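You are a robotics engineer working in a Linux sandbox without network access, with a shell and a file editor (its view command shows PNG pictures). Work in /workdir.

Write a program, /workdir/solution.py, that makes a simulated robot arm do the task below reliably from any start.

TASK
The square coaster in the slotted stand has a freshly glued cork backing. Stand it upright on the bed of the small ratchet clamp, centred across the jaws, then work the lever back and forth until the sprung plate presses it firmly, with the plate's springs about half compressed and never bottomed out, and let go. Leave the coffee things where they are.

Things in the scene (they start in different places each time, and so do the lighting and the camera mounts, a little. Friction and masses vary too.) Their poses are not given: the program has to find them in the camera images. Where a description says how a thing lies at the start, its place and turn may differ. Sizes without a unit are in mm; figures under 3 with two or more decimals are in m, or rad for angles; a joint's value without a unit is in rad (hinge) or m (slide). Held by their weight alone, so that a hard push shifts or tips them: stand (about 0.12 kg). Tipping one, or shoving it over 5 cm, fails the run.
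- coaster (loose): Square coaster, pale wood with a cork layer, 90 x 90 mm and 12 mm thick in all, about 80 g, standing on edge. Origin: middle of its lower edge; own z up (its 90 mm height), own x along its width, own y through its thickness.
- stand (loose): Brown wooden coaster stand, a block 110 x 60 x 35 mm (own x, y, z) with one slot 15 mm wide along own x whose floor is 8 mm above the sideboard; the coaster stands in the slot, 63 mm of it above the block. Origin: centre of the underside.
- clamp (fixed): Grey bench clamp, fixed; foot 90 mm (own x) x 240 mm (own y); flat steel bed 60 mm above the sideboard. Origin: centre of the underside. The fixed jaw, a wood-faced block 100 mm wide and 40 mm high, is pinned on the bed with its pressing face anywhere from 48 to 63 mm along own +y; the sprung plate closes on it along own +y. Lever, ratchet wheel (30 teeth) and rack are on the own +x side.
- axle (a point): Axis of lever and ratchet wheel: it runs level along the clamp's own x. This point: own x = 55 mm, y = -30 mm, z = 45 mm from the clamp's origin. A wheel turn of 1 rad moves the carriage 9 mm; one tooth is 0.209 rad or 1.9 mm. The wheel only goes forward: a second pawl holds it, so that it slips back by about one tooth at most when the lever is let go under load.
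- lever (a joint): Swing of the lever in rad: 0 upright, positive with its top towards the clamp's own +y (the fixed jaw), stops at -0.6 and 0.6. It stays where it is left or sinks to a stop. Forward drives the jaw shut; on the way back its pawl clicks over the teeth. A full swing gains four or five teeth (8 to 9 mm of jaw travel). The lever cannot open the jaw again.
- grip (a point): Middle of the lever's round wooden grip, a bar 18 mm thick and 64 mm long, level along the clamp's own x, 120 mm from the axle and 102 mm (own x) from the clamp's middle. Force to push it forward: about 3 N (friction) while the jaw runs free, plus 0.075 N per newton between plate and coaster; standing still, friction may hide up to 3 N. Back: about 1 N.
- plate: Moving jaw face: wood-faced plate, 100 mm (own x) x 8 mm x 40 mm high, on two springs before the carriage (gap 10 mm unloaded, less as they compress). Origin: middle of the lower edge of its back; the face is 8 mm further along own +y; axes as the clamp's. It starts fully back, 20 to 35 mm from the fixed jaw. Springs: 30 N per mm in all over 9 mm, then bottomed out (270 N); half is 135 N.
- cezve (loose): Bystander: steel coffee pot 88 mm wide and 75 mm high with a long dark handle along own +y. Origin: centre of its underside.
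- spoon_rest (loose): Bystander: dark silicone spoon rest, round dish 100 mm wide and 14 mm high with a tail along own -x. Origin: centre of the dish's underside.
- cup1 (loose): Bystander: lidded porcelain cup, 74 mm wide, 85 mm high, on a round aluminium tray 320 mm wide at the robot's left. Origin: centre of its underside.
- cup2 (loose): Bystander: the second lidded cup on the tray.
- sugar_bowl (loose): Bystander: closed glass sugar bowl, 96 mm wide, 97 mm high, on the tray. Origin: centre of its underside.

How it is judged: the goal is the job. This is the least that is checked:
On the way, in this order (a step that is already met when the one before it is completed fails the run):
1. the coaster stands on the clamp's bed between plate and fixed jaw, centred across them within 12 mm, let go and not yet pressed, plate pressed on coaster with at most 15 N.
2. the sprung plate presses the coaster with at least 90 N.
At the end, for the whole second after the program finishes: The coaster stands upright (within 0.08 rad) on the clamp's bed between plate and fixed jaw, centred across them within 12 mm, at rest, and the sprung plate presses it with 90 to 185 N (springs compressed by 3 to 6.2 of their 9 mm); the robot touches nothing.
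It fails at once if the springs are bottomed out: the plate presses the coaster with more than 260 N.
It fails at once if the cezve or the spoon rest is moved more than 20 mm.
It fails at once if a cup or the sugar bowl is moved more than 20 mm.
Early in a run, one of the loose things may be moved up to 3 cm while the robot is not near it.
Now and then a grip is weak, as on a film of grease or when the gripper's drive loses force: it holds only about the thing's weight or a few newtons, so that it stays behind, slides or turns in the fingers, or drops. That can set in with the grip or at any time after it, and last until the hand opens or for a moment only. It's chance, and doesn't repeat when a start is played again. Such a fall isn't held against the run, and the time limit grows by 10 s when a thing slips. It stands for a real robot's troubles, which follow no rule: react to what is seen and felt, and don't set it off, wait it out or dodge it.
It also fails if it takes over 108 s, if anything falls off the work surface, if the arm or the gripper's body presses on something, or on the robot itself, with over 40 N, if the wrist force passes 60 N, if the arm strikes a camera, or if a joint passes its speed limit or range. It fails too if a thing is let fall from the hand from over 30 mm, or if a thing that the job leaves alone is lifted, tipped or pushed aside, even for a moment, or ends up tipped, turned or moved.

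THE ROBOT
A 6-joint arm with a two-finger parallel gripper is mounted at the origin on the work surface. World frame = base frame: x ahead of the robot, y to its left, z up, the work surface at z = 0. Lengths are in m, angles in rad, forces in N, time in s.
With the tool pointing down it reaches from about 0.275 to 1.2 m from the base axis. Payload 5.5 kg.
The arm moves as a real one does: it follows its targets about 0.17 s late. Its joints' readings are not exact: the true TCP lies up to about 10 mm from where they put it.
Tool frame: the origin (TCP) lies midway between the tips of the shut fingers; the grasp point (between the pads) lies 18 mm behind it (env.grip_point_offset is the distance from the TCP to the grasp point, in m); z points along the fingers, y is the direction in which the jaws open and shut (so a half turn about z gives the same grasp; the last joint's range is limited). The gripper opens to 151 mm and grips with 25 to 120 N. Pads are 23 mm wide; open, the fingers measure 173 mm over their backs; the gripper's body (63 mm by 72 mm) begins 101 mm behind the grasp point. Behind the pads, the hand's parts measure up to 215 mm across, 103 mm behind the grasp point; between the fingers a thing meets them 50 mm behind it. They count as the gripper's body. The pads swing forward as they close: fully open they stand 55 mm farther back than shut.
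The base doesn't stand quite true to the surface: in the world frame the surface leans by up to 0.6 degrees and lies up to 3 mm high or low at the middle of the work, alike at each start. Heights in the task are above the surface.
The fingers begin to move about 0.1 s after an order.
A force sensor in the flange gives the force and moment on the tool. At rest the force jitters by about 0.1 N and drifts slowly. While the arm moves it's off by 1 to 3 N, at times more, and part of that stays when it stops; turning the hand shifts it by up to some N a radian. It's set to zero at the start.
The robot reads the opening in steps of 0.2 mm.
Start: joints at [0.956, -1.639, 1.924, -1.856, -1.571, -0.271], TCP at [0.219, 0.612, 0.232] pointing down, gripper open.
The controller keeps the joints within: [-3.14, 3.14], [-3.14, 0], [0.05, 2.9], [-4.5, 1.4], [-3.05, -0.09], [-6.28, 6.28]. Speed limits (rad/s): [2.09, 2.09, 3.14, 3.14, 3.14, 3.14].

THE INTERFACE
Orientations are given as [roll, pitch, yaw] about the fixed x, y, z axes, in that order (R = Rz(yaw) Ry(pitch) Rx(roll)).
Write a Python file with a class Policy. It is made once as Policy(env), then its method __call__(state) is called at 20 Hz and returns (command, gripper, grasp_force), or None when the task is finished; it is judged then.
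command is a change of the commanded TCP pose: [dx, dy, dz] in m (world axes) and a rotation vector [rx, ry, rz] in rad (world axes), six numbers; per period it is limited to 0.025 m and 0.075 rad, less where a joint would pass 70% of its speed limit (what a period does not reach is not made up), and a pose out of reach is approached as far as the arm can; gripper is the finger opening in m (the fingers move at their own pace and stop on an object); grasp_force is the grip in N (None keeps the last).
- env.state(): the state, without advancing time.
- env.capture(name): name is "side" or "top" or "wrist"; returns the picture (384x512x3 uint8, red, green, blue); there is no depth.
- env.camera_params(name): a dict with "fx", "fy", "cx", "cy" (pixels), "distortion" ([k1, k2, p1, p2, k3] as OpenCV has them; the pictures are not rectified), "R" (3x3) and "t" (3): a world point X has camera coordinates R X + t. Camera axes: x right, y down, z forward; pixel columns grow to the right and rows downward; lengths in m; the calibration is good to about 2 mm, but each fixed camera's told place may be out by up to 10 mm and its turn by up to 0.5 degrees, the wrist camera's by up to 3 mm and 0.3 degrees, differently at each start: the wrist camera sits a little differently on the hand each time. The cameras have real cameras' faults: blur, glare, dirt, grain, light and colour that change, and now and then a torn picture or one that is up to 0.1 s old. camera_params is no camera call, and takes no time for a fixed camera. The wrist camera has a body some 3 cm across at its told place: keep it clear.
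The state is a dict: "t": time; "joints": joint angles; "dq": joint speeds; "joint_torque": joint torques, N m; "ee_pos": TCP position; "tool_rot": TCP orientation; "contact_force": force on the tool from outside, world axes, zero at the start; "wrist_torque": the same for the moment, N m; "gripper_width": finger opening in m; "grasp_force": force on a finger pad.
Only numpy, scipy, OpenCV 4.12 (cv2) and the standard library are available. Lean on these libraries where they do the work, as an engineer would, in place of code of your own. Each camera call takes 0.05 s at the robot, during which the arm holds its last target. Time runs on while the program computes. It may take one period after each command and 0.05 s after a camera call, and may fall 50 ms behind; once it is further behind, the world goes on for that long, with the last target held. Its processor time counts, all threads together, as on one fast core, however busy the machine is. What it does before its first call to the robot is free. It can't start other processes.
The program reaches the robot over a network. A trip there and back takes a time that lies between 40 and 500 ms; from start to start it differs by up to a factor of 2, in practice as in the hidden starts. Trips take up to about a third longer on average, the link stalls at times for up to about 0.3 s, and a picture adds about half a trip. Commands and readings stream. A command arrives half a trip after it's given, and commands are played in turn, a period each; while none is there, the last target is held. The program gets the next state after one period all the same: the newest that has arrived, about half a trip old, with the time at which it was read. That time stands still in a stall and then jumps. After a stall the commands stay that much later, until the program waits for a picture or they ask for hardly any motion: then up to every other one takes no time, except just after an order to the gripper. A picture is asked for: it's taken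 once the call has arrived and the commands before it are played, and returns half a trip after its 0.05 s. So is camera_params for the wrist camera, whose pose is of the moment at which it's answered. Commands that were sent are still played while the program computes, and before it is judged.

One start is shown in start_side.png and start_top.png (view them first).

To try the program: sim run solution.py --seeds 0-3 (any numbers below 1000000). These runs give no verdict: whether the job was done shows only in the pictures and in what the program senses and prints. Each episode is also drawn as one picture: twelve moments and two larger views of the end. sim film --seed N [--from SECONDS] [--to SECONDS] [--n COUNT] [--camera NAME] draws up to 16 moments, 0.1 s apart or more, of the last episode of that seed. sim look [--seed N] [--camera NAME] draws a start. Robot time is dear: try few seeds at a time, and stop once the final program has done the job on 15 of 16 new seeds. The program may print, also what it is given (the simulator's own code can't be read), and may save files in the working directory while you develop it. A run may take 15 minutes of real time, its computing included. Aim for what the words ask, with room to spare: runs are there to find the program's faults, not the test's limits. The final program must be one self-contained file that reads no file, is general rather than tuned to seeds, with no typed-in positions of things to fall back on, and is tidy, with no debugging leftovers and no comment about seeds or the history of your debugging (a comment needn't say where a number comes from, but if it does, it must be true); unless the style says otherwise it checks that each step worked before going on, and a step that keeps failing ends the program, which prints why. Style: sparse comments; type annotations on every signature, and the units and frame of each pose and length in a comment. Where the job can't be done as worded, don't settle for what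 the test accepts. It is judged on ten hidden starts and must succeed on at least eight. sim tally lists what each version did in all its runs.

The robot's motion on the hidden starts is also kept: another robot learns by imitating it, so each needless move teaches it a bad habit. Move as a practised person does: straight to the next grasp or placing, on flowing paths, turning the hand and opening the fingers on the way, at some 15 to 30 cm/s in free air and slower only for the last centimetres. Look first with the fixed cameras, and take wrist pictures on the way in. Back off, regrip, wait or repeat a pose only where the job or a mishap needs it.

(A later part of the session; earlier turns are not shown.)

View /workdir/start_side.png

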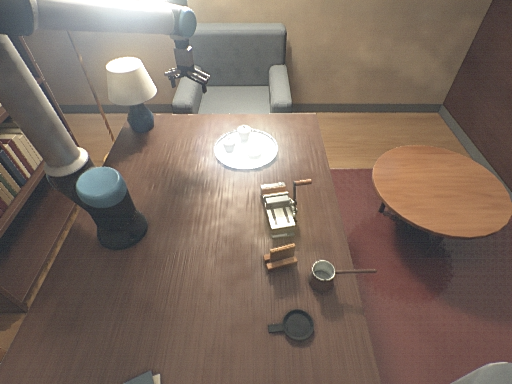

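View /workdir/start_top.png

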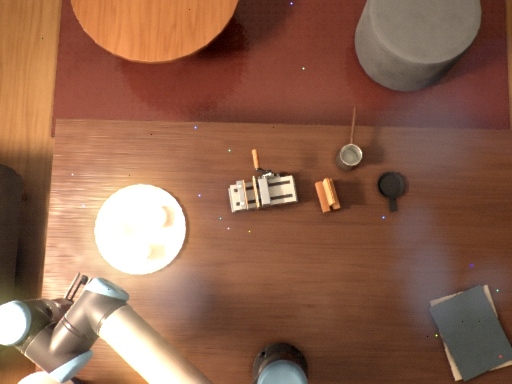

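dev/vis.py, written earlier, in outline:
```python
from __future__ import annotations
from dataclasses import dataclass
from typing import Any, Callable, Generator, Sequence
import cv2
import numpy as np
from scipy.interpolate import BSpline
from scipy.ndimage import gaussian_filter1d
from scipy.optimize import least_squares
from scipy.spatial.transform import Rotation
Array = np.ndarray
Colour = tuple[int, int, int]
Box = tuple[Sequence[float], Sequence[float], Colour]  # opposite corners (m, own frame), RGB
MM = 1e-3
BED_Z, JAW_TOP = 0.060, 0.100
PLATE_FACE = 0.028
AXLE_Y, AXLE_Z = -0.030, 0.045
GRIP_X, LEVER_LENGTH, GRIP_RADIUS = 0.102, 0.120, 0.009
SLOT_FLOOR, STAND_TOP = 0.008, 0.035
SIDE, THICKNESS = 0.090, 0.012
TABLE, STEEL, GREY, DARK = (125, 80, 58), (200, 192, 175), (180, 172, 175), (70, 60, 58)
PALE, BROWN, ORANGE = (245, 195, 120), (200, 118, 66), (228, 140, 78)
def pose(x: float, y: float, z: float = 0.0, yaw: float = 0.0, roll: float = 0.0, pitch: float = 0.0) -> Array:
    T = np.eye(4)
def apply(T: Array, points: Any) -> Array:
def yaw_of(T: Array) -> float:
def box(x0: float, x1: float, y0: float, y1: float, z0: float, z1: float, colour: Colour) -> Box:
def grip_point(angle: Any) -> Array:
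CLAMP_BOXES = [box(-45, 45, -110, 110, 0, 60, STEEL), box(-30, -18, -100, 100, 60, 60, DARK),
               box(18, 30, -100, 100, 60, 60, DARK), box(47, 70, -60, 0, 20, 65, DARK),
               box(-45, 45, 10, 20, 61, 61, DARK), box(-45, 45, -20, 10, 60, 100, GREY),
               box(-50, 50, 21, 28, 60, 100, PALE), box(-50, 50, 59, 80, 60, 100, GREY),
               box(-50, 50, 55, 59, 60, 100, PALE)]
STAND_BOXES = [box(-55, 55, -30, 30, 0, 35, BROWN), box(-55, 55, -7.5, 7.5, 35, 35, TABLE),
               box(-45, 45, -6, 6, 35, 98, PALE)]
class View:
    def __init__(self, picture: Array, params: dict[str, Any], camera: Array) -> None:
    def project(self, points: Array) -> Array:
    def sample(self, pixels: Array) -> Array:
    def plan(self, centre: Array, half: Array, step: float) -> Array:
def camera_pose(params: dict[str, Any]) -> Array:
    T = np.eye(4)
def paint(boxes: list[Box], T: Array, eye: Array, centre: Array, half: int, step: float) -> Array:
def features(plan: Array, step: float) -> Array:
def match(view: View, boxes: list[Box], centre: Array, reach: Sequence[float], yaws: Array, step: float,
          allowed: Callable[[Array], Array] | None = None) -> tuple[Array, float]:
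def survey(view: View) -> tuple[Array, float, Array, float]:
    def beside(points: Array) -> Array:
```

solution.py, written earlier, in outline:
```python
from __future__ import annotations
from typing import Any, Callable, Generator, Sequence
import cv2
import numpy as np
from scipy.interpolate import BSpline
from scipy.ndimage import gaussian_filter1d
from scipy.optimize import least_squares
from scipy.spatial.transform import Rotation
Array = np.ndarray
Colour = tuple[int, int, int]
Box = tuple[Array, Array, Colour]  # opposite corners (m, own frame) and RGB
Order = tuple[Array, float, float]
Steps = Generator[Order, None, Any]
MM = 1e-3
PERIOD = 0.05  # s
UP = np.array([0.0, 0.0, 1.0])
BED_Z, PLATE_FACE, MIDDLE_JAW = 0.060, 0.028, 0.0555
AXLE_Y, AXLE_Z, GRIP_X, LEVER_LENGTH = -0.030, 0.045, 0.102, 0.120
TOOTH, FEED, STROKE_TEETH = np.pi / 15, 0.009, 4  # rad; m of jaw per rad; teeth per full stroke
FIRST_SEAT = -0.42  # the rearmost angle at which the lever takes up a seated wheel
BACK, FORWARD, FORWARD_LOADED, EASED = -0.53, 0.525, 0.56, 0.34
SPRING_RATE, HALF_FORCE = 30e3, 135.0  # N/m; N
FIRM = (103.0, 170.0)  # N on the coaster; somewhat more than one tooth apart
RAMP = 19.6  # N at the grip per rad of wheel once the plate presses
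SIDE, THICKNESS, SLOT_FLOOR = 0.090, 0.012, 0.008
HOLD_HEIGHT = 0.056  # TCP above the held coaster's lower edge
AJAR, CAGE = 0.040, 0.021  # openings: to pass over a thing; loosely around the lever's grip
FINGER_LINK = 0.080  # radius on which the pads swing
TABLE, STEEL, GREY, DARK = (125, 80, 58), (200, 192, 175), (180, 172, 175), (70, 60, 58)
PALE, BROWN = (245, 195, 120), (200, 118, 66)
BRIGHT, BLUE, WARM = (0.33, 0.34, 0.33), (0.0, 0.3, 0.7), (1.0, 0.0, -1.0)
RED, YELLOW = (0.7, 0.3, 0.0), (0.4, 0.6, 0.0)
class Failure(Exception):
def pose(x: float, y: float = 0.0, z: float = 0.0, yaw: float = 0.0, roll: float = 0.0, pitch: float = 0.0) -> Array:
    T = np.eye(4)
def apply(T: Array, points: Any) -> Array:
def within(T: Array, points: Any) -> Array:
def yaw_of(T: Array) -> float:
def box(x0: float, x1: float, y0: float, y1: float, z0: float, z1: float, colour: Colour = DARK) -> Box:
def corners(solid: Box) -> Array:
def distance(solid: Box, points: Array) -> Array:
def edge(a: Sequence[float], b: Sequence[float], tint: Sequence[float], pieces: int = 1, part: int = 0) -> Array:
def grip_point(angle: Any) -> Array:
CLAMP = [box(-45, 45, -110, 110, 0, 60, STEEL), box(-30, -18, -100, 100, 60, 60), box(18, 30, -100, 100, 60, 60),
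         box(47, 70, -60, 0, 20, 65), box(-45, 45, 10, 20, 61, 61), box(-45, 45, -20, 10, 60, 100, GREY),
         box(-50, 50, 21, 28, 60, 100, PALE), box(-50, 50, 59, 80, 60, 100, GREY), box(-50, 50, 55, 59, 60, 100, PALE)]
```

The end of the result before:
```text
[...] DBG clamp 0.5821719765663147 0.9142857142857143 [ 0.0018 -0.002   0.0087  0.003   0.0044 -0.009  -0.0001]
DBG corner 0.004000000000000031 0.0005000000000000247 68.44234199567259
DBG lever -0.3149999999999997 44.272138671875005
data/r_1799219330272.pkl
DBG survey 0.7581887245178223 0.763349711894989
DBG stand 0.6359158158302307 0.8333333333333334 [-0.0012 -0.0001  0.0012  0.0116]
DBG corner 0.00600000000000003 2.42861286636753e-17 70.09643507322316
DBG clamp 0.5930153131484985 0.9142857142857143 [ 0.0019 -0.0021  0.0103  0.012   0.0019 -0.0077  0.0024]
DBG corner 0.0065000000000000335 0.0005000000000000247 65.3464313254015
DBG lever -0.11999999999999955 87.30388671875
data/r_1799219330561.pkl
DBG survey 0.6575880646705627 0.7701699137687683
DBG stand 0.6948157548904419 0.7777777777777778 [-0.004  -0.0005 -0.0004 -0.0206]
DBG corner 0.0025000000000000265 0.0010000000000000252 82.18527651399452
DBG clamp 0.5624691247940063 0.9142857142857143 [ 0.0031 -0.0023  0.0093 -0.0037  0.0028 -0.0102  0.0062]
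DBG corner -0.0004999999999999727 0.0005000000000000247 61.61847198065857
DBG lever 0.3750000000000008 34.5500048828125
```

```bash
cd /workdir; cat > dev/dbg.py <<'E'
import sys,glob,pickle;sys.path[:0]=['dev','.']
import solution as S,u
from solution import *
from vis import tile
np.set_printoptions(precision=4,suppress=True,linewidth=200)
def V(L,i):
    n,im,st,m=L['pics'][i];T=pose(*st['ee_pos'],st['tool_rot'][2],*st['tool_rot'][:2]);return View(im,L['params']['wrist'],T@m),T
OUT=[];_f=S.fit_edges;KK=[5]
def fe(view,edges,place,*a,**k):
    x,ok=_f(view,edges,place,*a,**k);T=np.array(place(x))[edges[:,0].astype(int)]
    e=view.project(edges[:,1:7].reshape(-1,2,3)@T[:,:3,:3].transpose(0,2,1)+T[:,None,:3,3]);k=KK[0]
    lo=np.maximum(e.reshape(-1,2).min(0)-14,0).astype(int);hi=(e.reshape(-1,2).max(0)+22).astype(int)
    big=cv2.resize(view.image[lo[1]:hi[1],lo[0]:hi[0]],None,fx=k,fy=k,interpolation=cv2.INTER_CUBIC).clip(0,255).astype(np.uint8)
    for q,o in zip(e,ok):
        q=((q-lo+.5)*k-.5).round().astype(int);cv2.line(big,tuple(q[0]),tuple(q[1]),(0,255,0) if o else (0,0,255))
    OUT.append(big);return x,ok
S.fit_edges=fe
def logs(a=0,b=None): return [(f,pickle.load(open(f,'rb'))) for f in sorted(glob.glob('data/r_*'))[a:b]]
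def top(L):
    p=L['params']['top'];return View(L['pics'][0][1],p,camera_pose(p))
E
cat > dev/t7.py <<'E'
from dbg import *
KK[0]=6
for f,L in logs():
    c,s=survey(top(L));v,T=V(L,1);s=locate_stand(v,s)
u.save('/tmp/a.png',tile(OUT,3))
E
PYTHONPATH=dev python3 dev/t7.py >/dev/null
```

View /tmp/a.png

```text
Traceback (most recent call last):
  File "/workdir/dev/t7.py", line 1, in <module>
    from dbg import *
  File "/workdir/dev/dbg.py", line 2, in <module>
    import solution as S,u
  File "/workdir/solution.py", line 9, in <module>
    import cv2
ModuleNotFoundError: No module named 'cv2'
```

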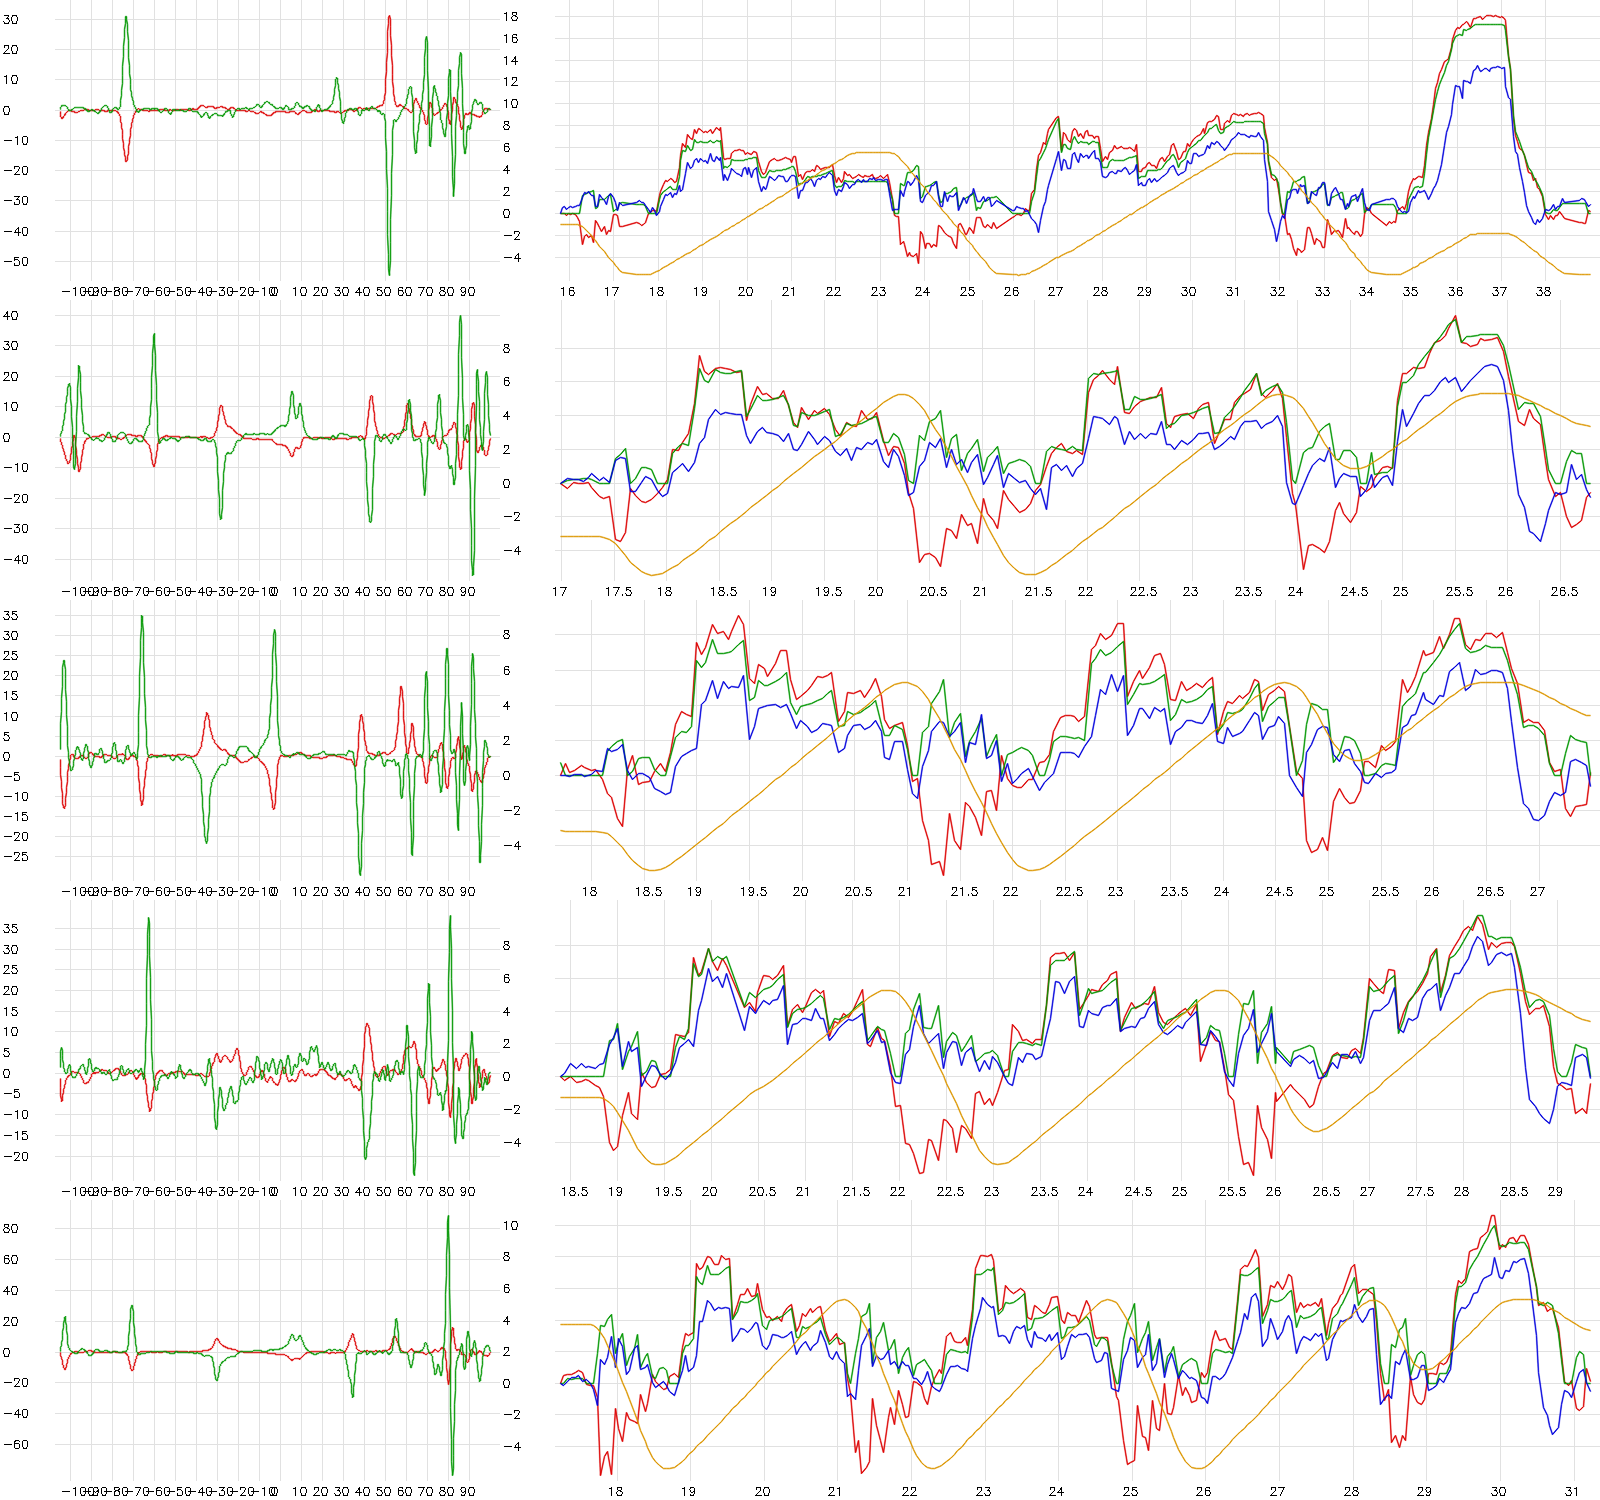

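```bash
cd /workdir; python3 dev/t7.py >/dev/null
```

View /tmp/a.png

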